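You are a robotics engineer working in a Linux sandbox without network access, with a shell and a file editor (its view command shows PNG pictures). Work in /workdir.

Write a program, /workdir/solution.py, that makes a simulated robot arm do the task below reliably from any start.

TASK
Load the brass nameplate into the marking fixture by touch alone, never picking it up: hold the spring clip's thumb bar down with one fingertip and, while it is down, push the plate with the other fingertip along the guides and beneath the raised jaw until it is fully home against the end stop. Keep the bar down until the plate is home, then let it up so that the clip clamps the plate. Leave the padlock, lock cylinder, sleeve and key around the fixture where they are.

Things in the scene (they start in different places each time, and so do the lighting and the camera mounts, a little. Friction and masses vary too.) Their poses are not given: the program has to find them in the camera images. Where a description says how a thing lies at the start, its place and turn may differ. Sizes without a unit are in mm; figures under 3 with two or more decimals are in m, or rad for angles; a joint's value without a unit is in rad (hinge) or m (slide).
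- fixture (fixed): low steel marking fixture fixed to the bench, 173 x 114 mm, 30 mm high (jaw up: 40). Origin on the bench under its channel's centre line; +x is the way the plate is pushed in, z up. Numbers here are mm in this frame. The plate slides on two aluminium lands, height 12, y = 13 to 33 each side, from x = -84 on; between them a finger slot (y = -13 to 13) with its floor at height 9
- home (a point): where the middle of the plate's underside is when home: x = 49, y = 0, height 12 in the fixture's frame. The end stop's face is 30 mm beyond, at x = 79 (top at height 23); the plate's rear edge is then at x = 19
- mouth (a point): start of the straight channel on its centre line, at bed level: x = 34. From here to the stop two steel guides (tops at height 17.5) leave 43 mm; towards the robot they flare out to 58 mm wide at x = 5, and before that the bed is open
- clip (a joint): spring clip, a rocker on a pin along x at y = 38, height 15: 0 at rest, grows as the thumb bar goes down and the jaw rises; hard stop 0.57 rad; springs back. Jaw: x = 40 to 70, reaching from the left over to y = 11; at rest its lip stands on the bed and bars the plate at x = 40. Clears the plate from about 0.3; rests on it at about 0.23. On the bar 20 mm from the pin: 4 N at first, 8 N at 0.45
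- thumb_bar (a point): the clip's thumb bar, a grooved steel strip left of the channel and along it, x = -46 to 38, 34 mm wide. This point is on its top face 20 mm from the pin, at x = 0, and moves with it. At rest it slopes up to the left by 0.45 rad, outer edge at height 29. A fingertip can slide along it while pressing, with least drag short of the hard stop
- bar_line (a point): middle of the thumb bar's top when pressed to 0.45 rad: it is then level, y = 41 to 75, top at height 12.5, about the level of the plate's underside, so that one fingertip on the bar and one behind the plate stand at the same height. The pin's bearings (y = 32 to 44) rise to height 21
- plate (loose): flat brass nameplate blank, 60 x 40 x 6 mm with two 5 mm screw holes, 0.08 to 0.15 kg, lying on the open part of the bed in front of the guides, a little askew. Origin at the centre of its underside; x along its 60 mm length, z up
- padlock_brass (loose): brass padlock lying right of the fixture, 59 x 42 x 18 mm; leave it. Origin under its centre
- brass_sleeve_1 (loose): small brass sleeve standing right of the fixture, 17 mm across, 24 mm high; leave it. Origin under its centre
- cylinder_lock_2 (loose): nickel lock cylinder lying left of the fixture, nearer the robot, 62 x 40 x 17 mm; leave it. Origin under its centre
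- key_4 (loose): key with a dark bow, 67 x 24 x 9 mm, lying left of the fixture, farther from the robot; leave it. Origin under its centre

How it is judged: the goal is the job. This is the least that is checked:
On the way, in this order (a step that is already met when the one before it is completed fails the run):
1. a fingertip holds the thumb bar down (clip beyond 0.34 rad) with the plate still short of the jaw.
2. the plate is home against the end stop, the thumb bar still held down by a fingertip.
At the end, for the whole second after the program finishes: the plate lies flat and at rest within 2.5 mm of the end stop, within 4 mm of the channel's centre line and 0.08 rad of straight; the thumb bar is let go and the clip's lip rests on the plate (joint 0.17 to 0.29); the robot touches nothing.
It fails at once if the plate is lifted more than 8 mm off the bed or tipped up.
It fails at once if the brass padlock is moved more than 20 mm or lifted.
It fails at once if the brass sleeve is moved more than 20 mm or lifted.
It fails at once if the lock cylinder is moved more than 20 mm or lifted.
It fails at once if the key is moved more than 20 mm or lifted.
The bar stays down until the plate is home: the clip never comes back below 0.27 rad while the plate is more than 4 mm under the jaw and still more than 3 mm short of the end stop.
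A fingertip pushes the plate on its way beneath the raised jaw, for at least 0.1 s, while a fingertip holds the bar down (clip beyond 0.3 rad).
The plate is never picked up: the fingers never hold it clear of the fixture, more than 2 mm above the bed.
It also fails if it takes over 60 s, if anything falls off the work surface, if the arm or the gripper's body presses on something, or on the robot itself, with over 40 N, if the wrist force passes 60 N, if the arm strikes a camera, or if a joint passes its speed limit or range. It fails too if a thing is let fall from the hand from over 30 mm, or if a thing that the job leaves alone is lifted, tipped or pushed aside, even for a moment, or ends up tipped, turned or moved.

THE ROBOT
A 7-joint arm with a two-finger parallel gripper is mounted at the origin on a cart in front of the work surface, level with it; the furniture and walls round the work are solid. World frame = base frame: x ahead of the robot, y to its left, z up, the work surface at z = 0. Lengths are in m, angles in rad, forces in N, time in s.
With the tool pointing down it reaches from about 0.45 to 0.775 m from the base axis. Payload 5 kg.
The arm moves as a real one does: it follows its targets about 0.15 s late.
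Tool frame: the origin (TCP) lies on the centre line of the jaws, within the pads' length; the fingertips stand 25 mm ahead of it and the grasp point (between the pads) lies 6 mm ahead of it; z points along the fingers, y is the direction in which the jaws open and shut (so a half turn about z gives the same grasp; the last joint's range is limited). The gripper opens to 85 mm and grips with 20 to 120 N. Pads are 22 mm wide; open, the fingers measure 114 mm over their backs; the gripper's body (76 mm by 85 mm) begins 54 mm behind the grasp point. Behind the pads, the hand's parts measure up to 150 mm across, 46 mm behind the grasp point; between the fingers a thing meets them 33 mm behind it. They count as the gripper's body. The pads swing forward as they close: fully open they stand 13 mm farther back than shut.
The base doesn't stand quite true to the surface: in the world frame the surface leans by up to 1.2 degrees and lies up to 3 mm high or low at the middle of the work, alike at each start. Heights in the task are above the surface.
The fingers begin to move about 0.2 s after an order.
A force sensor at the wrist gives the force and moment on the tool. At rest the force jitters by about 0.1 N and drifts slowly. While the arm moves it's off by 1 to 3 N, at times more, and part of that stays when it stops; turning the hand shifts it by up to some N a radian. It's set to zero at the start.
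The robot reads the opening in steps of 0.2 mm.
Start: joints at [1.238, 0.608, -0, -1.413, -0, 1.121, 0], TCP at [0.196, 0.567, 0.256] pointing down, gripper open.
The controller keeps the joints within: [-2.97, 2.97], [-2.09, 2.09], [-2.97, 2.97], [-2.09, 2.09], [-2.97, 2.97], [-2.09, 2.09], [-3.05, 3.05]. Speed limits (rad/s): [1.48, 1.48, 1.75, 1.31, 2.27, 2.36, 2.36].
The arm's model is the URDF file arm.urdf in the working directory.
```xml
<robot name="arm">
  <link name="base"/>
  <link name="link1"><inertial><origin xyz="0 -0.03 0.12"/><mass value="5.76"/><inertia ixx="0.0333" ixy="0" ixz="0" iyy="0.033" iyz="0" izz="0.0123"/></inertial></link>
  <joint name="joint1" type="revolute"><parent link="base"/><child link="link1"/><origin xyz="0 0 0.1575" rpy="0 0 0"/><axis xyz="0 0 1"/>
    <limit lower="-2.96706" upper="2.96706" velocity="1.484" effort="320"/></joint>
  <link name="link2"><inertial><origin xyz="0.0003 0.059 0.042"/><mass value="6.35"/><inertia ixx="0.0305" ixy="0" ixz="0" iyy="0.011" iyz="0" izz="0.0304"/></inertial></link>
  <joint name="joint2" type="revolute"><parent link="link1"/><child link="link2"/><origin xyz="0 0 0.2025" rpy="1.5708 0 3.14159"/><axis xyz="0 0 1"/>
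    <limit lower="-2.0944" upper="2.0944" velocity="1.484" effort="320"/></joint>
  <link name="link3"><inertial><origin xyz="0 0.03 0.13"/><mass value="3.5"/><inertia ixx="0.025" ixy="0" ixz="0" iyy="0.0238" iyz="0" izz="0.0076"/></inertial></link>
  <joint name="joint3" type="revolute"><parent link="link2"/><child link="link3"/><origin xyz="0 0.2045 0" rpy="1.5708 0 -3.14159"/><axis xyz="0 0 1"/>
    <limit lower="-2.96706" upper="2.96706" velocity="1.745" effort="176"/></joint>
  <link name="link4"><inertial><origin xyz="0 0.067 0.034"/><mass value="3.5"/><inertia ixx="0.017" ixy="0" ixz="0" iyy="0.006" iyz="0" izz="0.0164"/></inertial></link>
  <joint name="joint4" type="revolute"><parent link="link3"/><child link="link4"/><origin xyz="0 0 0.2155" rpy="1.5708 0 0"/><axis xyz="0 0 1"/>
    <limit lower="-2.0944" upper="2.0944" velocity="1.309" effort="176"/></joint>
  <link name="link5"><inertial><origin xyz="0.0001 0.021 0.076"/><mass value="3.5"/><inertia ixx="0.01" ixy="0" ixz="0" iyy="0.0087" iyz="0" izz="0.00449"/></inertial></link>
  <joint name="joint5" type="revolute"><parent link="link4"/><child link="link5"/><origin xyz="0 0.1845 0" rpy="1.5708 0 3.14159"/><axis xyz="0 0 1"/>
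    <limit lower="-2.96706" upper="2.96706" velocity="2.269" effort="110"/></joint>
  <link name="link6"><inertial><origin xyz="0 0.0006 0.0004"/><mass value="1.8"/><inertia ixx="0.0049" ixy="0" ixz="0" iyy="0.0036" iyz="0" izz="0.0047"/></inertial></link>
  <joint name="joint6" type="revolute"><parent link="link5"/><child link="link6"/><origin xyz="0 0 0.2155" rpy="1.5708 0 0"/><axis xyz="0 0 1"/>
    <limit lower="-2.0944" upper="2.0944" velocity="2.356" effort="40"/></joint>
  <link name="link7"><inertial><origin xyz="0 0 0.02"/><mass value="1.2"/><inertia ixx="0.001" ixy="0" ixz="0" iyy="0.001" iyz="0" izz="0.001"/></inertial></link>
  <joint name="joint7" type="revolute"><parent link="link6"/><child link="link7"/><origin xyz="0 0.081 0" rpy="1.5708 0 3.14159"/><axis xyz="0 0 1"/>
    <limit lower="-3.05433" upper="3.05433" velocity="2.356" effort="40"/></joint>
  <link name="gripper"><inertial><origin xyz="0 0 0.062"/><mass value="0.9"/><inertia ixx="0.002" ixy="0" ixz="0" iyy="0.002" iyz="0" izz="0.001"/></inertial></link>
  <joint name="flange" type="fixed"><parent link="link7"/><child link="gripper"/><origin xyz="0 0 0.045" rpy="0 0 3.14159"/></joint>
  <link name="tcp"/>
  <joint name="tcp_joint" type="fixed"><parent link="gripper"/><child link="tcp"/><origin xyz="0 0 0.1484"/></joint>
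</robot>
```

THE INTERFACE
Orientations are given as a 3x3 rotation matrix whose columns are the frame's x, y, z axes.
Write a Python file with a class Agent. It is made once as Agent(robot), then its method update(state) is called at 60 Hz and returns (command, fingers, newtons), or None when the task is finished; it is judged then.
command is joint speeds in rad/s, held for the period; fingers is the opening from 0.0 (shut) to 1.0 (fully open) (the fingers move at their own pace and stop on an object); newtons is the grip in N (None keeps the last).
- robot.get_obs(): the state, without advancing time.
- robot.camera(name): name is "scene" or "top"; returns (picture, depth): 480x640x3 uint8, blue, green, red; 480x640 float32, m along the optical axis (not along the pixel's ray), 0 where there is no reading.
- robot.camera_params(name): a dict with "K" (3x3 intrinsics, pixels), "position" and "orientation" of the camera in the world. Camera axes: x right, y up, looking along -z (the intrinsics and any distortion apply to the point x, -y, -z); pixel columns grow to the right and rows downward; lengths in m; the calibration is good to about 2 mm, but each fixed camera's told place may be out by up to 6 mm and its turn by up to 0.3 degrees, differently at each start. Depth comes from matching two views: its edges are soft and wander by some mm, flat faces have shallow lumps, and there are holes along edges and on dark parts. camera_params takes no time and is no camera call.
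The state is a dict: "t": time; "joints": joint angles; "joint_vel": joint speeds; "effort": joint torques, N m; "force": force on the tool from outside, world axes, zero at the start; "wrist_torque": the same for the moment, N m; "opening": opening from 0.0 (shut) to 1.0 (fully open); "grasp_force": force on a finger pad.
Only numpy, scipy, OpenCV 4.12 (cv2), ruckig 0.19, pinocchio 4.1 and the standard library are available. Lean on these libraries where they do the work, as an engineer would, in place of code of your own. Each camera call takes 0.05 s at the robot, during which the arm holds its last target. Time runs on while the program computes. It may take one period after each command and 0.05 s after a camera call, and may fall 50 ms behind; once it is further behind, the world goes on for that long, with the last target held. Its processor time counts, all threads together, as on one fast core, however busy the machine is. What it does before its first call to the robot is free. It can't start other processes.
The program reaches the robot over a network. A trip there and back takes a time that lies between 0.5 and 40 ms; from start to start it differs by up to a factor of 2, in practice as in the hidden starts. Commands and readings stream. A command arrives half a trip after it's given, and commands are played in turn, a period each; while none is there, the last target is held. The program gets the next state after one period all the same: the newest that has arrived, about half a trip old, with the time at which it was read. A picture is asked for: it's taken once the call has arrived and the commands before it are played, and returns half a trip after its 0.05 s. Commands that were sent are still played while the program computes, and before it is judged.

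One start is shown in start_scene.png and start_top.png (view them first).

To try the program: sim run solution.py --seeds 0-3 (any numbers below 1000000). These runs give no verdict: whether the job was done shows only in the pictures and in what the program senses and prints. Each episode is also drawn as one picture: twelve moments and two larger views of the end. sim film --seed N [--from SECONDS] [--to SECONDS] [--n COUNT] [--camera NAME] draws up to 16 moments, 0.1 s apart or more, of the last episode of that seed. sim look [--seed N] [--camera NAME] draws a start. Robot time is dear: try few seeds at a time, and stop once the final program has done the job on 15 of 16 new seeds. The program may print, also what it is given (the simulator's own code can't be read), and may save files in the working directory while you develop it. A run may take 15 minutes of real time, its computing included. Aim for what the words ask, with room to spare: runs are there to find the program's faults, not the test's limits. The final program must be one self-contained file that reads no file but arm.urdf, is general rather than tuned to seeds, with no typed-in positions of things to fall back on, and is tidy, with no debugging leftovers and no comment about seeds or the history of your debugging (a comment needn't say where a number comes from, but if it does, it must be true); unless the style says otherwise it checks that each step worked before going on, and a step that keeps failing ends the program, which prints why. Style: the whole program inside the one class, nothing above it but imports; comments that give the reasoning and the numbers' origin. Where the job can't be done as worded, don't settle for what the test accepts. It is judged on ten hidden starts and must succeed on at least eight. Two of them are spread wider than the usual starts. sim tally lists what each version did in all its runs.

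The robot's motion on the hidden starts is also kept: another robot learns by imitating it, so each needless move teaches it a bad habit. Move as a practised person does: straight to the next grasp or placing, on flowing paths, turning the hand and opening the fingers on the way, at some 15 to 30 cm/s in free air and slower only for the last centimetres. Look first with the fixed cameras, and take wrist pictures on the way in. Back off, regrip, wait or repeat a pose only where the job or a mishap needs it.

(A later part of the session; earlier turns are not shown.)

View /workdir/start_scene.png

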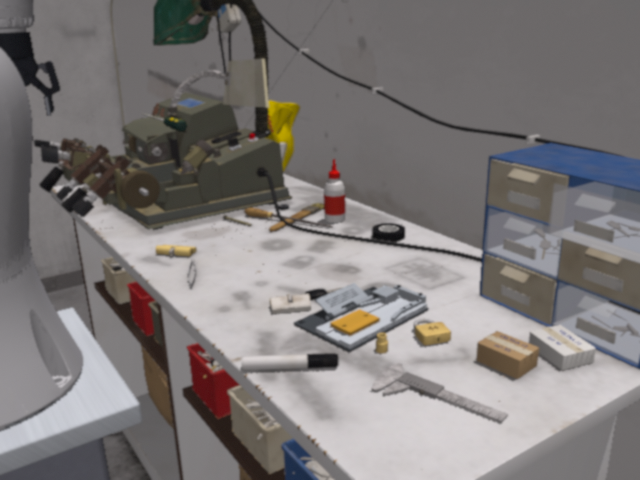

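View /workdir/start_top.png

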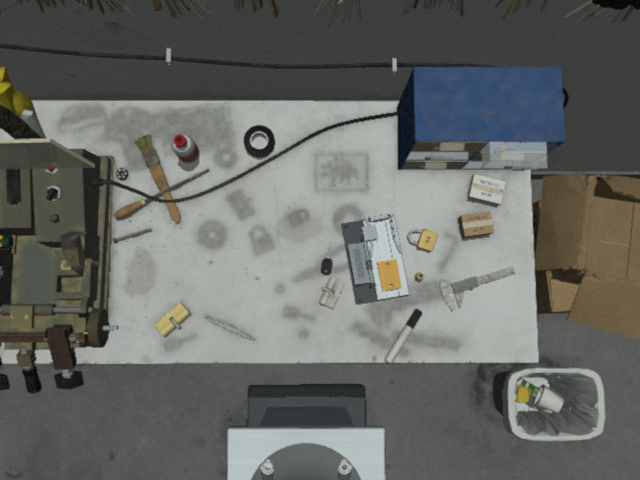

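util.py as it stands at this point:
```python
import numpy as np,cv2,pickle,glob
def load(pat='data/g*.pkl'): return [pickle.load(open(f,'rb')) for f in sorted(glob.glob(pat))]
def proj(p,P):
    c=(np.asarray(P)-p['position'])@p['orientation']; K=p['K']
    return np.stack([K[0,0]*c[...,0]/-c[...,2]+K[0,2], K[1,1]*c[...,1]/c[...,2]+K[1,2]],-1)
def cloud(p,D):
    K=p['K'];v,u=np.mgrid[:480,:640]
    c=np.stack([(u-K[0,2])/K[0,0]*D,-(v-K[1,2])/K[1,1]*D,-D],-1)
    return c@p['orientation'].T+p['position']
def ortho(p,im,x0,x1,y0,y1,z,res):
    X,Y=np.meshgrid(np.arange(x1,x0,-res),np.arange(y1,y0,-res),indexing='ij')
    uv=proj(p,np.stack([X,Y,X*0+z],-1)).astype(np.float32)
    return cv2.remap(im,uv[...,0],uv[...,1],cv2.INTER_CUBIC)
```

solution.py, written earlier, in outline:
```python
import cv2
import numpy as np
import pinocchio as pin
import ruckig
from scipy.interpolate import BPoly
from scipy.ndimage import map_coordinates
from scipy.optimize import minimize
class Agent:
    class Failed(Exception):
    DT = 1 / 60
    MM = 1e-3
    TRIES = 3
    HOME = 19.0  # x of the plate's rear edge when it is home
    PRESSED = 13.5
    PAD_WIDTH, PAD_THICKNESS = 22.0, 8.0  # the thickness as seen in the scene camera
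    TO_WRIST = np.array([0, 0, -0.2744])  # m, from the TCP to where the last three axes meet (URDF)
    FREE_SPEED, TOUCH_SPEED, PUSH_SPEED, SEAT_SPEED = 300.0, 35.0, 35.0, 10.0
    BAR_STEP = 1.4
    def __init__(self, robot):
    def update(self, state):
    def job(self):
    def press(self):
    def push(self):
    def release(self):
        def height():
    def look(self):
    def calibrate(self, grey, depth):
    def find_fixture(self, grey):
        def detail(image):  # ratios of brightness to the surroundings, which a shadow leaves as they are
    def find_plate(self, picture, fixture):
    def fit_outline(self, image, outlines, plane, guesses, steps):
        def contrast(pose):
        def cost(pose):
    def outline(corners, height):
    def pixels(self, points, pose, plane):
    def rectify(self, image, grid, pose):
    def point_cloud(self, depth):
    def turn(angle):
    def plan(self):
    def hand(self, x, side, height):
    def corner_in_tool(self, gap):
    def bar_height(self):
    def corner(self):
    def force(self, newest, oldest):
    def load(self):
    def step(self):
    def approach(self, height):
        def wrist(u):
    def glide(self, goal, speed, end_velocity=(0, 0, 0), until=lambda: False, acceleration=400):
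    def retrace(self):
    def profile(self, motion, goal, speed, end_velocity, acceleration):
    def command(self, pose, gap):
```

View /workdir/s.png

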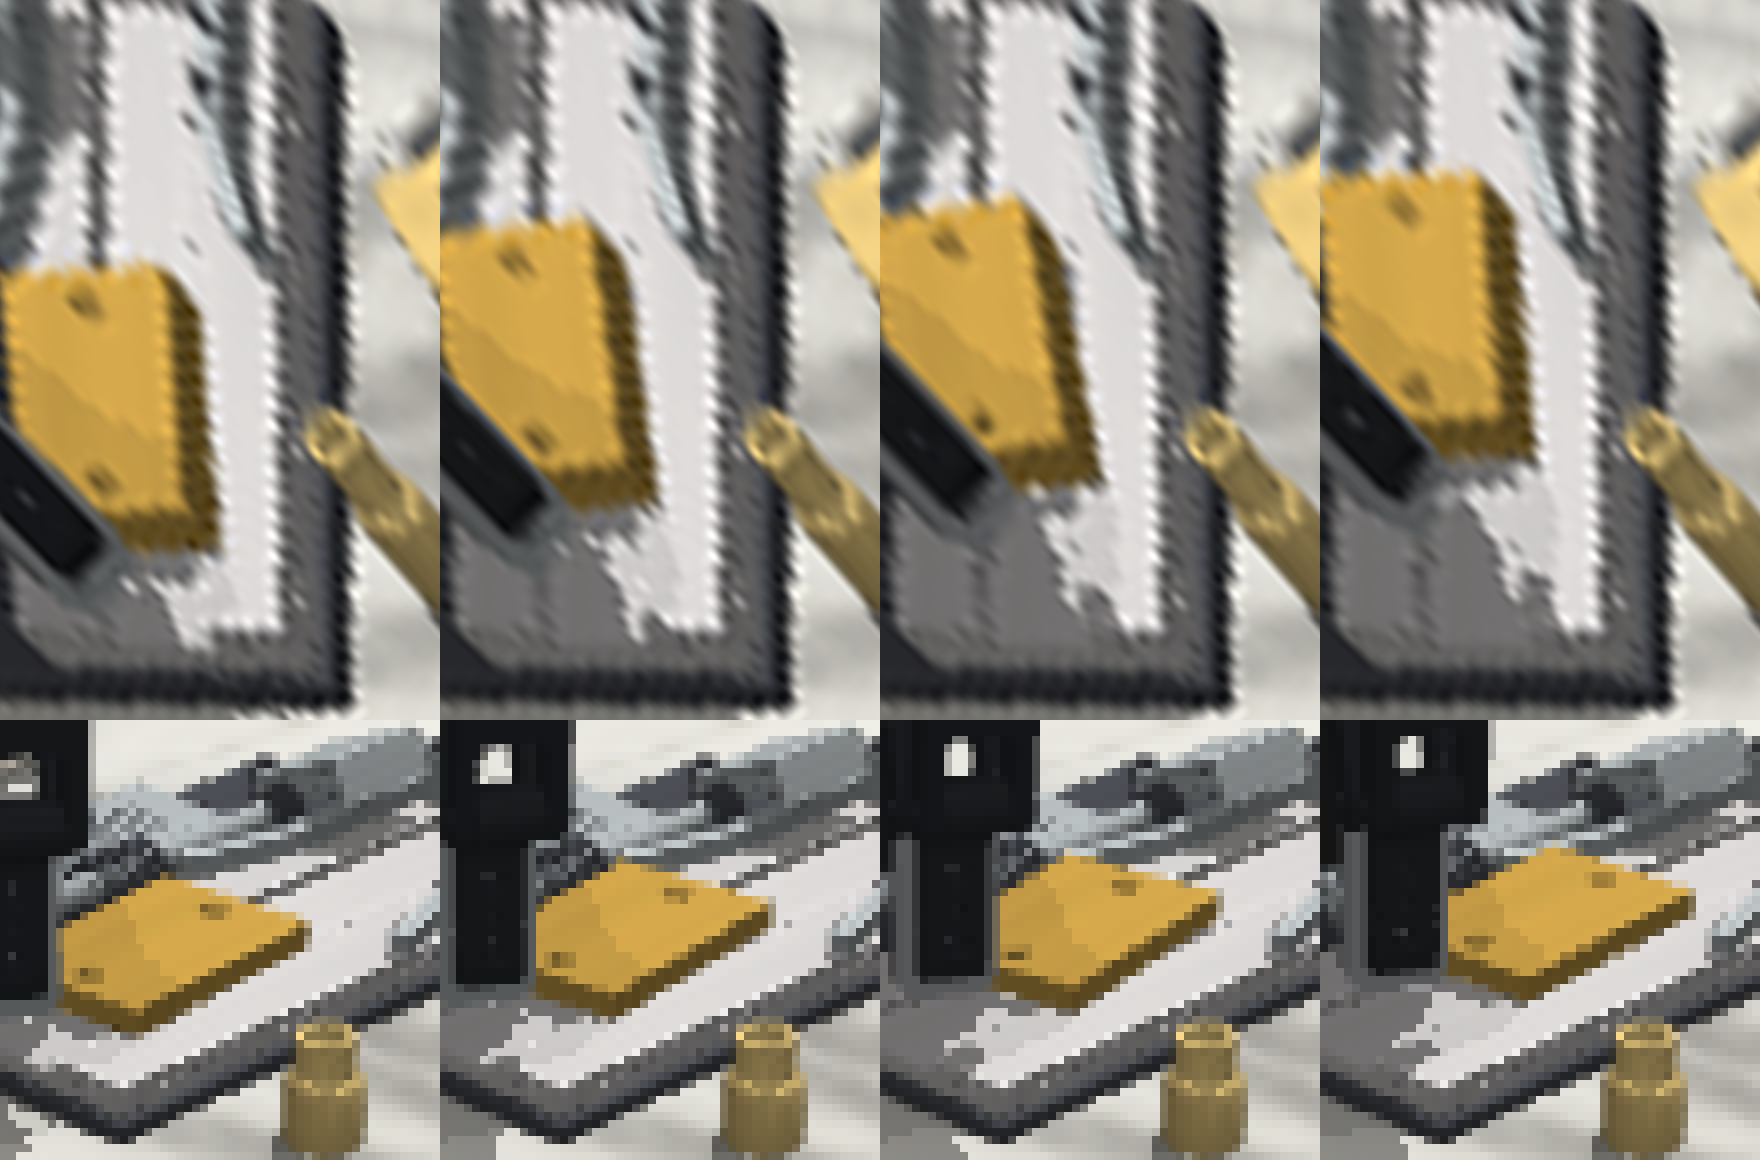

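```bash
cd /workdir; cat > trk.py <<'E'
from util import *
from solution import Agent
import subprocess,sys,re
np.set_printoptions(precision=3,suppress=True,linewidth=200)
def track(seed,k,plate,side=0):
    d=pickle.load(open('data/r%s.pkl'%k,'rb'));F=d['frame'].copy();L=d['log'];F[:3,3]-=F[:3,1]*side
    ie=np.argmax((L[:,1]>-28)&(L[:,3]<20));i0=ie
    while L[i0,1]>plate[0]-34.5:i0-=1
    t0=round(L[i0,0]-.1,1);a=Agent(None);p=d['scene_p'];K=p['K'].copy();K[:2,2]+=.5;K[:2]*=600/640;K[:2,2]-=.5
    a.camera=dict(K=K,position=F[:3,:3].T@(p['position']-F[:3,3]),orientation=F[:3,:3].T@p['orientation'])
    E=[a.outline([(-15,-20),(28,-20)],12),a.outline([(30,-16),(30,20),(10,20)],18)];pose=None;print('seed',seed,plate);out=[]
    for b in(0,1):
        ta=t0+b*.8;o=subprocess.run(f'sim film --seed {seed} --from {ta:.2f} --to {ta+.6:.2f} --n 4 --camera scene',shell=True,capture_output=True,text=True).stdout
        A=cv2.imread(o.split()[-1]).astype(np.float32)
        for j in range(4):
            im=A[j//2*450:j//2*450+450,j%2*600:j%2*600+600];w=im[...,1:].mean(2);S=cv2.GaussianBlur(np.clip(255*(w-im[...,0])/(w+5),30,110),(0,0),1.0)
            if pose is None:
                G=[np.add(plate,(x,y,0)) for x in range(-20,21,2) for y in range(-20,21,2)];pose,f=a.fit_outline(S,E,np.zeros(3),G,np.diag([1,1,.02]));off=pose-plate
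            else:
                G=[pose+(x,y,w) for x in range(0,10,2) for y in(-2,0,2) for w in(-.04,0,.04)];pose,f=a.fit_outline(S,E,np.zeros(3),G,np.diag([1,1,.02]))
            q=pose-off;i=np.searchsorted(L[:,0],ta+.2*j);yp=L[i,2]+side*1e3
            print('  finger x %.1f y %.1f | plate x %.1f y %.1f th %.3f | rear x %.1f e %.1f nose y %.1f  f %.2f'%(L[i,1],yp,*q,q[0]-30,yp-q[1]+30*q[2],q[1]+30*q[2],f))
if __name__=='__main__':
  for a in[(9,367429,(-37.69,2.46,.07)),(19,374858,(-42.7,1.24,.01)),(13,393531,(-45.34,2.97,-.08)),(17,390405,(-43.75,-1.65,.02)),(16,367298,(-38.74,-4.69,.06)),(18,364335,(-34.78,-.06,.02)),(3,394741,(-45.26,-1.15,-.05)),(7,394452,(-42.92,2.39,.06)),(8,368683,(-35.93,-1.8,-.02),.0035)]: track(*a)
E
python trk.py
```

```text
seed 9 (-37.69, 2.46, 0.07)
  finger x -72.6 y 4.3 | plate x -37.7 y 2.5 th 0.070 | rear x -67.7 e 4.0 nose y 4.6  f 1.00
  finger x -71.2 y 4.2 | plate x -37.7 y 2.5 th 0.070 | rear x -67.7 e 3.8 nose y 4.6  f 1.00
  finger x -65.2 y 4.0 | plate x -36.2 y 2.4 th 0.078 | rear x -66.2 e 3.9 nose y 4.7  f 1.00
  finger x -58.3 y 3.9 | plate x -28.7 y 3.5 th 0.111 | rear x -58.7 e 3.7 nose y 6.8  f 1.00
  finger x -51.3 y 3.9 | plate x -21.5 y 4.8 th 0.167 | rear x -51.5 e 4.1 nose y 9.8  f 1.00
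  finger x -46.1 y 3.5 | plate x -16.9 y 4.6 th 0.117 | rear x -46.9 e 2.4 nose y 8.1  f 1.00
  finger x -45.3 y 4.2 | plate x -12.7 y 3.5 th 0.064 | rear x -42.7 e 2.6 nose y 5.4  f 1.00
  finger x -49.9 y 3.7 | plate x -12.7 y 3.5 th 0.064 | rear x -42.7 e 2.1 nose y 5.4  f 1.00
seed 19 (-42.7, 1.24, 0.01)
  finger x -77.5 y 2.4 | plate x -42.7 y 1.2 th 0.010 | rear x -72.7 e 1.4 nose y 1.5  f 1.00
  finger x -75.0 y 1.9 | plate x -42.7 y 1.2 th 0.010 | rear x -72.7 e 1.0 nose y 1.5  f 1.00
  finger x -68.5 y 1.8 | plate x -39.2 y 1.7 th -0.006 | rear x -69.2 e -0.1 nose y 1.5  f 1.00
  finger x -61.5 y 1.7 | plate x -33.0 y 2.1 th 0.047 | rear x -63.0 e 1.0 nose y 3.5  f 1.00
  finger x -54.6 y 1.5 | plate x -25.9 y 3.0 th 0.034 | rear x -55.9 e -0.5 nose y 4.0  f 1.00
  finger x -47.6 y 1.3 | plate x -19.3 y 4.3 th 0.100 | rear x -49.3 e 0.0 nose y 7.3  f 1.00
  finger x -40.6 y 1.2 | plate x -12.3 y 3.1 th 0.067 | rear x -42.3 e 0.1 nose y 5.1  f 1.00
  finger x -33.6 y 1.1 | plate x -5.7 y 2.2 th 0.058 | rear x -35.7 e 0.6 nose y 3.9  f 1.00
seed 13 (-45.34, 2.97, -0.08)
  finger x -80.1 y 5.1 | plate x -45.3 y 3.0 th -0.080 | rear x -75.3 e -0.3 nose y 0.6  f 1.00
  finger x -76.3 y 4.7 | plate x -45.3 y 3.0 th -0.078 | rear x -75.3 e -0.6 nose y 0.6  f 1.00
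  finger x -69.6 y 4.2 | plate x -39.8 y 3.2 th -0.068 | rear x -69.8 e -1.0 nose y 1.2  f 1.00
  finger x -63.2 y 3.5 | plate x -32.9 y 4.2 th -0.034 | rear x -62.9 e -1.7 nose y 3.2  f 1.00
  finger x -56.2 y 2.7 | plate x -25.9 y 5.3 th 0.048 | rear x -55.9 e -1.1 nose y 6.7  f 1.00
  finger x -49.2 y 2.0 | plate x -19.5 y 5.2 th 0.071 | rear x -49.5 e -1.1 nose y 7.3  f 1.00
  finger x -41.6 y 1.2 | plate x -12.3 y 3.9 th 0.030 | rear x -42.3 e -1.8 nose y 4.8  f 1.00
  finger x -34.6 y 0.4 | plate x -5.5 y 2.5 th 0.026 | rear x -35.5 e -1.3 nose y 3.3  f 1.00
seed 17 (-43.75, -1.65, 0.02)
  finger x -78.6 y -2.5 | plate x -43.8 y -1.6 th 0.020 | rear x -73.8 e -0.3 nose y -1.0  f 1.00
  finger x -77.0 y -2.8 | plate x -43.8 y -1.6 th 0.020 | rear x -73.8 e -0.6 nose y -1.0  f 1.00
  finger x -70.8 y -2.8 | plate x -42.1 y -1.6 th 0.029 | rear x -72.1 e -0.3 nose y -0.7  f 1.00
  finger x -64.5 y -2.5 | plate x -35.5 y -1.0 th 0.007 | rear x -65.5 e -1.2 nose y -0.8  f 1.00
  finger x -57.5 y -2.2 | plate x -28.6 y -0.9 th 0.021 | rear x -58.6 e -0.6 nose y -0.3  f 1.00
  finger x -50.5 y -1.8 | plate x -21.4 y -0.1 th 0.003 | rear x -51.4 e -1.6 nose y -0.0  f 1.00
  finger x -42.9 y -1.5 | plate x -14.3 y 0.1 th 0.020 | rear x -44.3 e -0.9 nose y 0.7  f 1.00
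  finger x -35.9 y -1.1 | plate x -7.3 y 0.8 th 0.029 | rear x -37.3 e -1.0 nose y 1.6  f 1.00
seed 16 (-38.74, -4.69, 0.06)
  finger x -73.6 y -7.9 | plate x -38.7 y -4.7 th 0.060 | rear x -68.7 e -1.4 nose y -2.9  f 1.00
  finger x -71.8 y -8.2 | plate x -38.8 y -4.7 th 0.059 | rear x -68.8 e -1.7 nose y -2.9  f 1.00
  finger x -65.7 y -7.8 | plate x -36.6 y -4.7 th 0.048 | rear x -66.6 e -1.7 nose y -3.2  f 1.00
  finger x -58.7 y -6.7 | plate x -29.9 y -5.0 th 0.011 | rear x -59.9 e -1.4 nose y -4.7  f 1.00
  finger x -51.7 y -5.7 | plate x -22.8 y -5.7 th -0.053 | rear x -52.8 e -1.6 nose y -7.2  f 1.00
  finger x -44.7 y -4.5 | plate x -16.3 y -5.5 th -0.080 | rear x -46.3 e -1.5 nose y -7.9  f 1.00
  finger x -37.7 y -3.5 | plate x -9.0 y -3.2 th -0.043 | rear x -39.0 e -1.5 nose y -4.5  f 1.00
  finger x -30.7 y -2.4 | plate x -1.7 y -1.2 th -0.023 | rear x -31.7 e -1.9 nose y -1.9  f 1.00
seed 18 (-34.78, -0.06, 0.02)
  finger x -69.6 y 0.1 | plate x -34.8 y -0.1 th 0.020 | rear x -64.8 e 0.7 nose y 0.5  f 1.00
  finger x -67.9 y -0.2 | plate x -34.8 y -0.0 th 0.019 | rear x -64.8 e 0.4 nose y 0.5  f 1.00
  finger x -61.7 y -0.2 | plate x -32.1 y -0.1 th 0.031 | rear x -62.1 e 0.8 nose y 0.8  f 1.00
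  finger x -54.8 y -0.1 | plate x -25.2 y 0.2 th 0.022 | rear x -55.2 e 0.3 nose y 0.9  f 1.00
  finger x -47.8 y 0.0 | plate x -18.2 y 0.5 th 0.016 | rear x -48.2 e 0.0 nose y 1.0  f 1.00
  finger x -40.8 y 0.2 | plate x -11.1 y 1.3 th 0.036 | rear x -41.1 e -0.1 nose y 2.4  f 1.00
  finger x -33.8 y 0.2 | plate x -4.1 y 1.8 th 0.072 | rear x -34.1 e 0.7 nose y 3.9  f 1.00
  finger x -26.8 y 0.3 | plate x 2.7 y 1.8 th 0.040 | rear x -27.3 e -0.2 nose y 3.0  f 1.00
seed 3 (-45.26, -1.15, -0.05)
  finger x -80.1 y -1.6 | plate x -45.3 y -1.1 th -0.050 | rear x -75.3 e -1.9 nose y -2.6  f 1.00
  finger x -79.0 y -1.8 | plate x -45.3 y -1.1 th -0.050 | rear x -75.3 e -2.1 nose y -2.6  f 1.00
  finger x -73.2 y -1.9 | plate x -42.7 y -1.3 th -0.027 | rear x -72.7 e -1.4 nose y -2.1  f 1.00
  finger x -66.3 y -1.9 | plate x -35.8 y -1.2 th -0.033 | rear x -65.8 e -1.8 nose y -2.2  f 1.00
  finger x -59.3 y -2.0 | plate x -28.9 y -1.4 th -0.040 | rear x -58.9 e -1.9 nose y -2.6  f 1.00
  finger x -52.3 y -2.1 | plate x -21.6 y -1.6 th -0.039 | rear x -51.6 e -1.6 nose y -2.8  f 1.00
  finger x -45.3 y -2.1 | plate x -14.5 y -1.6 th -0.052 | rear x -44.5 e -2.0 nose y -3.1  f 1.00
  finger x -38.3 y -2.1 | plate x -7.6 y -1.4 th -0.067 | rear x -37.6 e -2.7 nose y -3.4  f 1.00
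seed 7 (-42.92, 2.39, 0.06)
  finger x -77.7 y 4.0 | plate x -42.9 y 2.4 th 0.060 | rear x -72.9 e 3.4 nose y 4.2  f 1.00
  finger x -74.4 y 3.6 | plate x -42.9 y 2.4 th 0.061 | rear x -72.9 e 3.0 nose y 4.2  f 1.00
  finger x -67.7 y 3.5 | plate x -37.2 y 3.0 th 0.090 | rear x -67.2 e 3.2 nose y 5.7  f 1.00
  finger x -60.7 y 3.5 | plate x -30.3 y 3.6 th 0.106 | rear x -60.3 e 3.0 nose y 6.8  f 1.00
  finger x -53.6 y 3.4 | plate x -23.7 y 4.2 th 0.119 | rear x -53.7 e 2.8 nose y 7.8  f 1.00
  finger x -46.7 y 3.3 | plate x -16.9 y 3.7 th 0.116 | rear x -46.9 e 3.0 nose y 7.2  f 1.00
  finger x -39.6 y 3.2 | plate x -9.9 y 2.5 th 0.070 | rear x -39.9 e 2.8 nose y 4.6  f 1.00
  finger x -32.6 y 3.1 | plate x -3.0 y 1.8 th 0.027 | rear x -33.0 e 2.1 nose y 2.7  f 1.00
seed 8 (-35.93, -1.8, -0.02)
  finger x -70.8 y 0.6 | plate x -35.9 y -1.8 th -0.020 | rear x -65.9 e 1.8 nose y -2.4  f 1.00
  finger x -67.8 y 0.3 | plate x -36.0 y -1.8 th -0.020 | rear x -66.0 e 1.4 nose y -2.4  f 1.00
  finger x -61.2 y 0.4 | plate x -30.9 y -1.8 th -0.039 | rear x -60.9 e 1.0 nose y -3.0  f 1.00
  finger x -54.2 y 0.6 | plate x -24.0 y -2.2 th -0.075 | rear x -54.0 e 0.5 nose y -4.4  f 1.00
  finger x -47.2 y 0.9 | plate x -17.0 y -3.1 th -0.093 | rear x -47.0 e 1.2 nose y -5.9  f 1.00
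  finger x -40.2 y 1.1 | plate x -10.2 y -2.8 th -0.122 | rear x -40.2 e 0.2 nose y -6.5  f 1.00
  finger x -33.2 y 1.4 | plate x -3.1 y -1.4 th -0.069 | rear x -33.1 e 0.7 nose y -3.5  f 1.00
  finger x -26.2 y 1.5 | plate x 4.2 y -0.1 th -0.031 | rear x -25.8 e 0.6 nose y -1.0  f 1.00
```

```bash
cd /workdir; python trk.py > tracks.txt; cat > fit.py <<'E'
import numpy as np,re,sys
from scipy.optimize import least_squares
np.set_printoptions(precision=4,suppress=True,linewidth=200)
T=[]
for l in open('tracks.txt'):
    if l.startswith('seed'):T.append((int(l.split()[1]),[]))
    else:T[-1][1].append([float(x) for x in re.findall(r'-?\d+\.\d+',l)])
D=[]
for s,r in T:
    r=np.array(r);k=(r[:,2]>r[0,2]+1);free=np.cumprod((abs(r[:,7])+20<29-np.clip(r[:,2]+25,-1e9,29)*.259-.9)|(r[:,2]<-25)|~k).astype(bool)
    D.append((s,r[0],r,r[k&free]))
def sim(p,r0,r,xs):
    x=r0[2]-30;th=r0[4];yp=lambda x:np.interp(x,r[:6,0],r[:6,1]);e=yp(x)-(r0[3]-30*th);out=[]
    for X in xs:
        while x<X-30:
            y=yp(x)-e+30*th;m=(yp(x+.25)-yp(x))/.25
            th+=.25*(p[0]*(th-m)/30-p[1]*e/900+p[2]*y/900+p[3]/900);x+=.25
        out.append([yp(x)-e+30*th,yp(x)-e+60*th])
    return np.array(out)
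def res(p): return np.concatenate([(sim(p,r0,r,f[:,2])-f[:,[3,7]]).ravel() for s,r0,r,f in D if len(f)])
for mask,p0 in(([0,0,0,0],[.65,.65,0,0]),([1,1,0,1],[1,.5,0,0]),([0,0,1,1],[.65,.65,1,0]),([1,1,1,1],[1,.5,.5,0])):
    mask=np.array(mask,bool);p=np.array(p0,float)
    def f(u): q=p.copy();q[mask]=u;return res(q)
    if mask.any():
        o=least_squares(f,p[mask],diff_step=1e-3);p[mask]=o.x;sd=np.sqrt(np.diag(np.linalg.pinv(o.jac.T@o.jac)))*o.fun.std()
    else: sd=0
    print(p,sd,'rms',np.sqrt((res(p)**2).mean()).round(2),{s:round(float((sim(p,r0,r,f[:,2])-f[:,[3,7]])[-1,1]),1) for s,r0,r,f in D if len(f)})
E
python fit.py
```

```text
[0.65 0.65 0.   0.  ] 0 rms 1.78 {9: -2.8, 19: -2.9, 13: -6.7, 17: -0.9, 16: 5.9, 18: -2.0, 3: 3.0, 7: -3.3, 8: 1.0}
[1.7314 0.6351 0.     0.6395] [0.0827 0.0638 0.0734] rms 0.92 {9: -0.0, 19: 0.0, 13: -3.4, 17: 1.7, 16: 3.0, 18: 0.7, 3: -0.6, 7: 0.1, 8: -2.3}
[0.65   0.65   0.8588 0.71  ] [0.0454 0.0673] rms 0.85 {9: -0.8, 19: -0.1, 13: -0.4, 17: -2.5, 16: 1.6, 18: 0.0, 3: 2.9, 7: -0.2, 8: -1.4}
[0.9531 0.453  0.6459 0.9463] [0.099  0.0424 0.0615 0.0518] rms 0.52 {9: 0.2, 19: 0.9, 13: -0.7, 17: -0.7, 16: 1.7, 18: 1.3, 3: 0.4, 7: 1.0, 8: -0.6}
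```

```bash
cd /workdir; cat > opt.py <<'E'
import numpy as np
from scipy.optimize import minimize
np.set_printoptions(precision=3,suppress=True,linewidth=200)
rng=np.random.default_rng(0);N=3000
MS=np.array([[.65,.65,0,0],[1.73,.63,0,.64],[.65,.65,.86,.71],[.95,.45,.65,.95],[.95,.45,.65,.95]]);M=MS[rng.integers(0,5,N)].T
X=rng.uniform(-49,-32,N);Y=rng.uniform(-6,6,N);TH=rng.uniform(-.12,.12,N);ey=rng.normal(0,.8,N);et=rng.normal(0,.01,N);ef=rng.normal(0,.5,N)
def run(pol):
    x0=X-30;e,y1,x1=pol(X,Y+ef,TH+et);yr=Y+ef-30*(TH+et)
    def yp(x): return ey+e+np.where(x<x1,yr+(y1-yr)*(x-x0)/(x1-x0),y1*np.clip((-26-x)/(-26-x1),0,1))
    th=TH.copy();E=yp(x0)-(Y-30*TH);n5=np.zeros(N);tm=np.zeros(N);touch=np.zeros(N)
    for x in np.arange(-80,-26,.5):
        xx=np.full(N,x);on=x>=x0;m=(yp(xx+.5)-yp(xx))/.5;r=yp(xx)-E
        th+=on*.5*(M[0]*(th-m)/30+(-M[1]*E+M[2]*(r+30*th)+M[3])/900)
        if x==-54:n5=r+60*th
        if x>-54:
            w=9-(x+55)*.259;t2=(np.clip(r+60*th,-w,w)-r)/60;touch+=abs(t2-th)*60;th=t2
        tm=np.maximum(tm,abs(th))
    return n5,tm,touch,yp(x0),E
def old(x,y,t):
    yr=y-30*t;L=-26-(x-30);g=np.exp(L/46);return np.clip(30*(t*g/(g-1)+yr/L),-6,6),yr*(24/L),np.full(N,-50.)
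def new(k,x1=-48.):
    def pol(x,y,t):
        yr=y-30*t;nose=y+30*t
        return np.clip(k[0]*nose+k[1]*30*t+k[2],-7,7),yr+(x1-(x-30))*(k[3]*t+k[4]*nose/30),np.full(N,x1)
    return pol
def rep(n,p):
    n5,tm,tc,y0,E=run(p);print(n,'nose@5 rms %.1f p99 %.1f snag %.3f | th max p99 %.2f | guide work %.1f | start y %.1f..%.1f'%(n5.std(),np.percentile(abs(n5),99),(abs(n5)>8.3).mean(),np.percentile(tm,99),tc.mean(),y0.min(),y0.max()))
rep('old',old)
for x1 in(-52.,-48.,-44.):
  for wt in(.05,.2):
    def c(k): n5,tm,tc,y0,E=run(new(k,x1));return (n5**4).mean()**.5+wt*(tc**2).mean()+.05*(E**2).mean()+200*(tm**2).mean()
    o=minimize(c,[.5,.5,0,1,.3],method='Powell',options=dict(xtol=1e-2,ftol=1e-3));rep(str((x1,wt,o.x)),new(o.x,x1))
for k in([1,0,1,1,0],[1,0,1,0,.5],[1,0,1,.5,.5],[1,0,1,1,.5],[1,0,1,0,1]): rep(str(k),new(k,-50.))
E
python opt.py
```

```text
old nose@5 rms 7.6 p99 20.7 snag 0.258 | th max p99 0.32 | guide work 9.3 | start y -12.0..12.7
(-52.0, 0.05, array([ 1.297, -0.392,  1.169,  1.38 ,  0.004])) nose@5 rms 4.4 p99 12.6 snag 0.068 | th max p99 0.22 | guide work 6.4 | start y -14.9..17.2
(-52.0, 0.2, array([ 1.337, -0.542,  1.207,  1.431, -0.014])) nose@5 rms 4.4 p99 12.6 snag 0.067 | th max p99 0.22 | guide work 6.3 | start y -15.3..17.7
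(-48.0, 0.05, array([ 1.293, -0.39 ,  1.173,  1.381,  0.003])) nose@5 rms 4.4 p99 12.6 snag 0.068 | th max p99 0.23 | guide work 6.5 | start y -14.9..17.2
(-48.0, 0.2, array([ 1.333, -0.54 ,  1.205,  1.432, -0.017])) nose@5 rms 4.4 p99 12.6 snag 0.068 | th max p99 0.23 | guide work 6.4 | start y -15.3..17.7
(-44.0, 0.05, array([ 1.294, -0.392,  1.182,  1.383,  0.   ])) nose@5 rms 4.4 p99 12.6 snag 0.068 | th max p99 0.23 | guide work 6.5 | start y -14.9..17.2
(-44.0, 0.2, array([ 1.33 , -0.534,  1.215,  1.429, -0.022])) nose@5 rms 4.4 p99 12.6 snag 0.068 | th max p99 0.23 | guide work 6.4 | start y -15.3..17.7
[1, 0, 1, 1, 0] nose@5 rms 4.7 p99 13.4 snag 0.085 | th max p99 0.22 | guide work 6.6 | start y -13.6..15.3
[1, 0, 1, 0, 0.5] nose@5 rms 5.6 p99 18.5 snag 0.109 | th max p99 0.42 | guide work 6.6 | start y -13.6..15.3
[1, 0, 1, 0.5, 0.5] nose@5 rms 5.1 p99 16.3 snag 0.086 | th max p99 0.40 | guide work 6.6 | start y -13.6..15.3
[1, 0, 1, 1, 0.5] nose@5 rms 5.0 p99 17.0 snag 0.081 | th max p99 0.37 | guide work 7.0 | start y -13.6..15.3
[1, 0, 1, 0, 1] nose@5 rms 6.6 p99 27.0 snag 0.109 | th max p99 0.60 | guide work 7.1 | start y -13.6..15.3
```

```bash
cd /workdir; cat > ident.txt <<'E'

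_B=Agent
class Agent(_B):
    def plan(s):
        _B.plan(s)
        x,y,t=s.plate;rx,ry=x-30*np.cos(t),y-30*np.sin(t)
        s.push_track=[rx,rx+35,19],[ry+E,ry+E+35*(t+M),0]
    def push(s):
        yield from s.glide([s.start+33,0,s.PRESSED+s.height_error],35,until=lambda:s.load()[0]<-9)
        yield from s.hold()
        return 'ident E %s M %s'%(E,M)
    def hold(s):
        for i in range(25): yield np.zeros(7),s.opening,None
    def release(s):
        return False
        yield
E
for c in 1:-5:0 2:0:0 4:-3:0 5:0:-.06 12:5:0 14:3:.06 15:-3:.1 11:3:-.1; do IFS=: read s e m <<<$c; (cat solution.py wrap.txt; echo "E=$e;M=$m"; cat ident.txt) > dev_f.py; sim run dev_f.py --seeds $s | grep -E 'ran|Stop|log' | paste -s; done | tee ident.log
```

```text
seed 1: ran (7.15 s, 0.08 s of it while the program computed)	    Stopped: ident E -5 M 0	    log 393142 fixture [ 0.543 -0.033 -0.001] plate [-4.278e+01 -1.100e+00 -1.000e-02] lean 0.0
seed 2: ran (7.12 s, 0.09 s of it while the program computed)	    Stopped: ident E 0 M 0	    log 379507 fixture [ 0.513 -0.072 -0.001] plate [-39.11   1.41  -0.07] lean 0.0
seed 4: ran (6.81 s, 0.12 s of it while the program computed)	    Stopped: ident E -3 M 0	    log 395321 fixture [ 0.556  0.038 -0.002] plate [-38.96  -1.63  -0.05] lean 0.0
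seed 5: ran (7.0 s, 0.07 s of it while the program computed)	    Stopped: ident E 0 M -0.06	    log 369837 fixture [ 0.549 -0.025 -0.002] plate [-45.74  -1.59  -0.07] lean 0.0
seed 12: ran (6.62 s, 0.09 s of it while the program computed)	    Stopped: ident E 5 M 0	    log 374436 fixture [0.554 0.108 0.001] plate [-41.93  -2.53  -0.06] lean 0.0
seed 14: ran (7.01 s, 0.07 s of it while the program computed)	    Stopped: ident E 3 M 0.06	    log 369491 fixture [ 0.513 -0.042 -0.003] plate [-38.73  -0.25   0.04] lean 0.0
seed 15: ran (6.84 s, 0.09 s of it while the program computed)	    Stopped: ident E -3 M 0.1	    log 373251 fixture [ 0.51   0.013 -0.001] plate [-3.95e+01 -3.50e+00 -2.00e-02] lean 0.0
seed 11: ran (6.84 s, 0.08 s of it while the program computed)	    Stopped: ident E 3 M -0.1	    log 370663 fixture [ 0.503 -0.03  -0.004] plate [-44.28   3.03  -0.06] lean 0.0
```

```bash
cd /workdir; sed -i 's/ie=np.argmax((L\[:,1\]>-28)&(L\[:,3\]<20))/ie=np.argmax((L[:,1]>-55)\&(L[:,3]<20))/' trk.py; python - <<'E' > tracks2.txt
from trk import *
for a in[(1,393142,(-42.78,-1.1,-.01)),(2,379507,(-39.11,1.41,-.07)),(4,395321,(-38.96,-1.63,-.05)),(5,369837,(-45.74,-1.59,-.07)),(12,374436,(-41.93,-2.53,-.06)),(14,369491,(-38.73,-.25,.04)),(15,373251,(-39.5,-3.5,-.02)),(11,370663,(-44.28,3.03,-.06))]: track(*a)
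E
cat tracks2.txt; cat tracks2.txt >> tracks.txt; python fit.py
```

```text
seed 1 (-42.78, -1.1, -0.01)
  finger x -77.7 y -5.6 | plate x -42.8 y -1.1 th -0.010 | rear x -72.8 e -4.8 nose y -1.4  f 1.00
  finger x -76.4 y -5.9 | plate x -42.8 y -1.1 th -0.010 | rear x -72.8 e -5.1 nose y -1.4  f 1.00
  finger x -70.3 y -6.0 | plate x -41.6 y -0.8 th -0.008 | rear x -71.6 e -5.4 nose y -1.0  f 1.00
  finger x -63.4 y -6.1 | plate x -34.7 y -0.0 th 0.023 | rear x -64.7 e -5.3 nose y 0.7  f 1.00
  finger x -56.4 y -6.1 | plate x -27.6 y 1.2 th 0.065 | rear x -57.6 e -5.4 nose y 3.2  f 1.00
  finger x -49.5 y -6.2 | plate x -20.8 y 2.6 th 0.108 | rear x -50.8 e -5.6 nose y 5.9  f 1.00
  finger x -45.5 y -6.0 | plate x -17.1 y 3.7 th 0.127 | rear x -47.1 e -6.0 nose y 7.5  f 1.00
  finger x -45.2 y -6.1 | plate x -16.6 y 3.8 th 0.131 | rear x -46.6 e -6.0 nose y 7.8  f 1.00
seed 2 (-39.11, 1.41, -0.07)
  finger x -73.9 y 3.7 | plate x -39.1 y 1.4 th -0.070 | rear x -69.1 e 0.2 nose y -0.7  f 1.00
  finger x -72.3 y 3.3 | plate x -39.2 y 1.4 th -0.071 | rear x -69.2 e -0.2 nose y -0.8  f 1.00
  finger x -66.0 y 3.1 | plate x -35.8 y 1.7 th -0.077 | rear x -65.8 e -0.9 nose y -0.6  f 1.00
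  finger x -59.1 y 2.7 | plate x -28.9 y 1.8 th -0.034 | rear x -58.9 e -0.1 nose y 0.7  f 1.00
  finger x -52.1 y 2.1 | plate x -22.1 y 2.4 th -0.004 | rear x -52.1 e -0.4 nose y 2.3  f 1.00
  finger x -45.1 y 1.7 | plate x -14.9 y 3.5 th 0.041 | rear x -44.9 e -0.5 nose y 4.8  f 1.00
  finger x -41.8 y 1.6 | plate x -12.3 y 3.6 th 0.056 | rear x -42.3 e -0.4 nose y 5.3  f 1.00
  finger x -41.5 y 1.5 | plate x -12.0 y 3.6 th 0.060 | rear x -42.0 e -0.3 nose y 5.4  f 1.00
seed 4 (-38.96, -1.63, -0.05)
  finger x -73.7 y -2.8 | plate x -39.0 y -1.6 th -0.050 | rear x -69.0 e -2.6 nose y -3.1  f 1.00
  finger x -71.2 y -3.2 | plate x -38.9 y -1.6 th -0.049 | rear x -68.9 e -3.1 nose y -3.1  f 1.00
  finger x -64.7 y -3.4 | plate x -35.7 y -1.5 th -0.028 | rear x -65.7 e -2.7 nose y -2.3  f 1.00
  finger x -57.7 y -3.8 | plate x -29.1 y -1.7 th -0.005 | rear x -59.1 e -2.2 nose y -1.9  f 1.00
  finger x -50.7 y -4.1 | plate x -21.8 y -1.1 th -0.009 | rear x -51.8 e -3.3 nose y -1.3  f 1.00
  finger x -43.9 y -4.5 | plate x -15.5 y -1.4 th 0.040 | rear x -45.5 e -1.8 nose y -0.2  f 1.00
  finger x -41.4 y -4.5 | plate x -13.1 y -1.0 th 0.035 | rear x -43.1 e -2.5 nose y 0.1  f 1.00
  finger x -41.2 y -4.5 | plate x -12.9 y -0.9 th 0.037 | rear x -42.9 e -2.5 nose y 0.2  f 1.00
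seed 5 (-45.74, -1.59, -0.07)
  finger x -80.5 y 0.8 | plate x -45.7 y -1.6 th -0.070 | rear x -75.7 e 0.3 nose y -3.7  f 1.00
  finger x -78.0 y 0.4 | plate x -45.7 y -1.6 th -0.070 | rear x -75.7 e -0.1 nose y -3.7  f 1.00
  finger x -70.9 y -0.2 | plate x -43.0 y -1.8 th -0.089 | rear x -73.0 e -1.0 nose y -4.5  f 1.00
  finger x -63.9 y -1.1 | plate x -36.2 y -2.9 th -0.062 | rear x -66.2 e -0.1 nose y -4.7  f 1.00
  finger x -57.5 y -1.9 | plate x -29.3 y -3.8 th -0.083 | rear x -59.3 e -0.7 nose y -6.2  f 1.00
  finger x -50.7 y -2.8 | plate x -22.7 y -4.8 th -0.115 | rear x -52.7 e -1.4 nose y -8.3  f 1.00
  finger x -48.2 y -3.0 | plate x -20.3 y -5.6 th -0.113 | rear x -50.3 e -0.9 nose y -9.0  f 1.00
  finger x -48.0 y -3.1 | plate x -20.2 y -5.5 th -0.110 | rear x -50.2 e -0.9 nose y -8.8  f 1.00
seed 12 (-41.93, -2.53, -0.06)
  finger x -76.7 y 4.5 | plate x -41.9 y -2.5 th -0.060 | rear x -71.9 e 5.2 nose y -4.3  f 1.00
  finger x -75.1 y 4.1 | plate x -41.9 y -2.5 th -0.060 | rear x -71.9 e 4.8 nose y -4.3  f 1.00
  finger x -68.8 y 3.8 | plate x -40.2 y -2.8 th -0.088 | rear x -70.2 e 4.0 nose y -5.5  f 1.00
  finger x -61.9 y 3.5 | plate x -33.9 y -4.8 th -0.119 | rear x -63.9 e 4.8 nose y -8.4  f 1.00
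  finger x -54.9 y 3.1 | plate x -27.3 y -6.9 th -0.221 | rear x -57.3 e 3.4 nose y -13.6  f 1.00
  finger x -47.9 y 2.7 | plate x -21.2 y -8.9 th -0.253 | rear x -51.2 e 4.0 nose y -16.4  f 1.00
  finger x -45.4 y 2.9 | plate x -20.2 y -8.8 th -0.266 | rear x -50.2 e 3.8 nose y -16.8  f 1.00
  finger x -45.3 y 2.9 | plate x -19.9 y -8.8 th -0.271 | rear x -49.9 e 3.5 nose y -16.9  f 1.00
seed 14 (-38.73, -0.25, 0.04)
  finger x -73.6 y 1.8 | plate x -38.7 y -0.2 th 0.040 | rear x -68.7 e 3.3 nose y 1.0  f 0.62
  finger x -71.5 y 1.5 | plate x -30.9 y 1.4 th -0.075 | rear x -60.9 e -2.1 nose y -0.9  f 0.64
  finger x -64.6 y 1.9 | plate x -11.3 y 2.7 th -0.119 | rear x -41.3 e -4.4 nose y -0.9  f 1.00
  finger x -57.6 y 2.5 | plate x -4.6 y 2.9 th -0.148 | rear x -34.6 e -4.8 nose y -1.6  f 1.00
  finger x -51.2 y 3.1 | plate x 3.0 y 2.9 th -0.173 | rear x -27.0 e -5.0 nose y -2.3  f 1.00
  finger x -44.3 y 3.9 | plate x 10.0 y 2.6 th -0.205 | rear x -20.0 e -4.9 nose y -3.6  f 1.00
  finger x -41.2 y 4.4 | plate x 12.6 y 2.4 th -0.204 | rear x -17.4 e -4.1 nose y -3.7  f 1.00
  finger x -41.0 y 4.4 | plate x 12.7 y 2.5 th -0.211 | rear x -17.3 e -4.4 nose y -3.9  f 1.00
seed 15 (-39.5, -3.5, -0.02)
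  finger x -74.3 y -5.7 | plate x -39.5 y -3.5 th -0.020 | rear x -69.5 e -2.8 nose y -4.1  f 1.00
  finger x -73.1 y -6.0 | plate x -39.5 y -3.5 th -0.021 | rear x -69.5 e -3.1 nose y -4.1  f 1.00
  finger x -67.1 y -5.9 | plate x -37.1 y -3.4 th -0.044 | rear x -67.1 e -3.8 nose y -4.8  f 1.00
  finger x -60.2 y -5.4 | plate x -30.4 y -3.4 th -0.044 | rear x -60.4 e -3.3 nose y -4.7  f 1.00
  finger x -53.2 y -4.8 | plate x -22.8 y -3.7 th -0.072 | rear x -52.8 e -3.2 nose y -5.9  f 1.00
  finger x -46.2 y -4.2 | plate x -16.3 y -3.0 th -0.153 | rear x -46.3 e -5.8 nose y -7.6  f 1.00
  finger x -42.4 y -3.7 | plate x -12.9 y -3.4 th -0.155 | rear x -42.9 e -5.0 nose y -8.0  f 0.98
  finger x -42.0 y -3.6 | plate x -12.7 y -3.4 th -0.159 | rear x -42.7 e -5.0 nose y -8.2  f 0.98
seed 11 (-44.28, 3.03, -0.06)
  finger x -79.0 y 8.1 | plate x -44.3 y 3.0 th -0.060 | rear x -74.3 e 3.2 nose y 1.2  f 1.00
  finger x -77.5 y 7.7 | plate x -44.3 y 3.0 th -0.059 | rear x -74.3 e 2.9 nose y 1.3  f 1.00
  finger x -71.2 y 7.2 | plate x -41.2 y 3.0 th -0.030 | rear x -71.2 e 3.3 nose y 2.1  f 1.00
  finger x -64.2 y 6.1 | plate x -33.9 y 3.1 th -0.018 | rear x -63.9 e 2.4 nose y 2.6  f 1.00
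  finger x -57.2 y 5.0 | plate x -27.0 y 3.2 th 0.025 | rear x -57.0 e 2.5 nose y 4.0  f 1.00
  finger x -50.2 y 3.9 | plate x -20.1 y 3.9 th 0.064 | rear x -50.1 e 2.0 nose y 5.8  f 1.00
  finger x -46.9 y 3.4 | plate x -16.9 y 4.2 th 0.109 | rear x -46.9 e 2.5 nose y 7.5  f 1.00
  finger x -46.6 y 3.3 | plate x -16.5 y 4.2 th 0.117 | rear x -46.5 e 2.6 nose y 7.7  f 1.00
[0.65 0.65 0.   0.  ] 0 rms 2.13 {9: -2.8, 19: -2.9, 13: -6.7, 17: -0.9, 16: 5.9, 18: -2.0, 3: 3.0, 7: -3.3, 8: 1.0, 1: -1.2, 2: -7.0, 4: 0.1, 5: 2.0, 12: 4.8, 14: -3.8, 15: 3.3, 11: -8.3}
[1.2162 0.2928 0.     0.8584] [0.0641 0.0384 0.0938] rms 1.53 {9: -0.2, 19: -0.2, 13: -4.7, 17: 1.9, 16: 4.5, 18: 0.9, 3: 0.3, 7: 0.0, 8: 1.5, 1: -1.9, 2: -5.4, 4: 0.6, 5: 4.4, 12: 7.3, 14: -1.2, 15: 0.7, 11: 0.2}
[0.65   0.65   0.9568 0.9556] [0.0299 0.0451] rms 0.9 {9: -0.4, 19: 0.7, 13: 0.9, 17: -1.7, 16: 1.2, 18: 0.9, 3: 4.2, 7: 0.4, 8: -1.4, 1: 1.3, 2: -1.2, 4: -0.9, 5: 0.1, 12: 1.2, 14: -1.5, 15: -0.1, 11: -0.1}
[0.7288 0.5255 0.8481 1.0049] [0.04   0.02   0.0405 0.0403] rms 0.78 {9: -0.0, 19: 0.9, 13: 0.2, 17: -1.1, 16: 1.4, 18: 1.2, 3: 2.5, 7: 0.8, 8: -0.7, 1: -0.1, 2: -1.6, 4: -1.4, 5: 0.7, 12: 2.6, 14: 0.4, 15: -0.4, 11: 1.0}
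```

```bash
cd /workdir; sed -i 's/    D.append((s,r\[0\]/    if s!=14: D.append((s,r[0]/' fit.py; python fit.py | tail -2
python - <<'E'
s=open('opt.py').read()
s=s.replace("MS=np.array([[.65,.65,0,0],[1.73,.63,0,.64],[.65,.65,.86,.71],[.95,.45,.65,.95],[.95,.45,.65,.95]]);M=MS[rng.integers(0,5,N)].T","M=(np.array([.72,.55,.87,.95])+rng.normal(0,1,(N,4))*[.1,.08,.15,.2]).T")
s=s[:s.index("def new")]+'''
def new(k,x1=-48.,lim=9):
    def pol(x,y,t):
        yr=y-30*t
        return np.clip(k[0]*y+k[1]*30*t+k[2],-lim,lim),yr+(x1-(x-30))*(k[3]*t+k[4]*y/30),np.full(N,x1)
    return pol
'''+s[s.index("def rep"):s.index("for x1 in")]+'''
for lim in (7,9,12):
    def c(k): n5,tm,tc,y0,E=run(new(k,-48.,lim));return (n5**4).mean()**.5+.2*(tc**2).mean()+.03*(E**2).mean()+200*(tm**2).mean()
    o=minimize(c,[1.5,1,1.5,1,0],method='Powell',options=dict(xtol=1e-2,ftol=1e-3));rep(str((lim,o.x)),new(o.x,-48.,lim))
for k in([2,1,1.7,1,0],[1.5,1,1.7,1,0],[2,1.5,1.7,0,0],[2,1,1.7,.5,0],[1.6,1,1.7,1,.2]): rep(str(k),new(k))
'''
open('opt.py','w').write(s)
E
python opt.py
```

```text
[0.65   0.65   0.9405 0.8639] [0.0249 0.0411] rms 0.74 {9: -0.5, 19: 0.5, 13: 0.6, 17: -2.2, 16: 1.2, 18: 0.6, 3: 3.5, 7: 0.3, 8: -1.5, 1: 1.0, 2: -1.6, 4: -1.1, 5: 0.0, 12: 1.2, 15: -0.1, 11: -0.6}
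[0.8363 0.5732 0.7918 0.897 ] [0.0409 0.0201 0.0355 0.0424] rms 0.65 {9: -0.1, 19: 0.7, 13: 0.1, 17: -1.5, 16: 1.3, 18: 0.9, 3: 2.0, 7: 0.6, 8: -1.3, 1: 0.6, 2: -2.1, 4: -0.8, 5: 1.0, 12: 2.2, 15: -0.5, 11: 1.0}
old nose@5 rms 8.5 p99 22.3 snag 0.347 | th max p99 0.35 | guide work 11.0 | start y -12.0..12.5
(7, array([1.61 , 0.877, 1.669, 3.055, 1.697])) nose@5 rms 3.9 p99 11.8 snag 0.044 | th max p99 0.38 | guide work 6.3 | start y -16.4..17.1
(9, array([1.659, 0.953, 1.553, 2.677, 1.19 ])) nose@5 rms 3.7 p99 10.4 snag 0.029 | th max p99 0.33 | guide work 5.8 | start y -16.6..19.1
(12, array([1.762, 1.147, 1.575, 1.988, 0.773])) nose@5 rms 3.5 p99 9.2 snag 0.020 | th max p99 0.29 | guide work 5.6 | start y -17.9..20.9
[2, 1, 1.7, 1, 0] nose@5 rms 4.7 p99 13.4 snag 0.085 | th max p99 0.20 | guide work 5.9 | start y -18.5..19.1
[1.5, 1, 1.7, 1, 0] nose@5 rms 5.2 p99 13.6 snag 0.106 | th max p99 0.17 | guide work 5.9 | start y -16.0..18.3
[2, 1.5, 1.7, 0, 0] nose@5 rms 5.0 p99 15.0 snag 0.102 | th max p99 0.24 | guide work 5.8 | start y -17.1..19.1
[2, 1, 1.7, 0.5, 0] nose@5 rms 4.9 p99 14.2 snag 0.097 | th max p99 0.23 | guide work 5.9 | start y -18.5..19.1
[1.6, 1, 1.7, 1, 0.2] nose@5 rms 4.8 p99 13.1 snag 0.087 | th max p99 0.19 | guide work 5.7 | start y -16.6..18.6
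```

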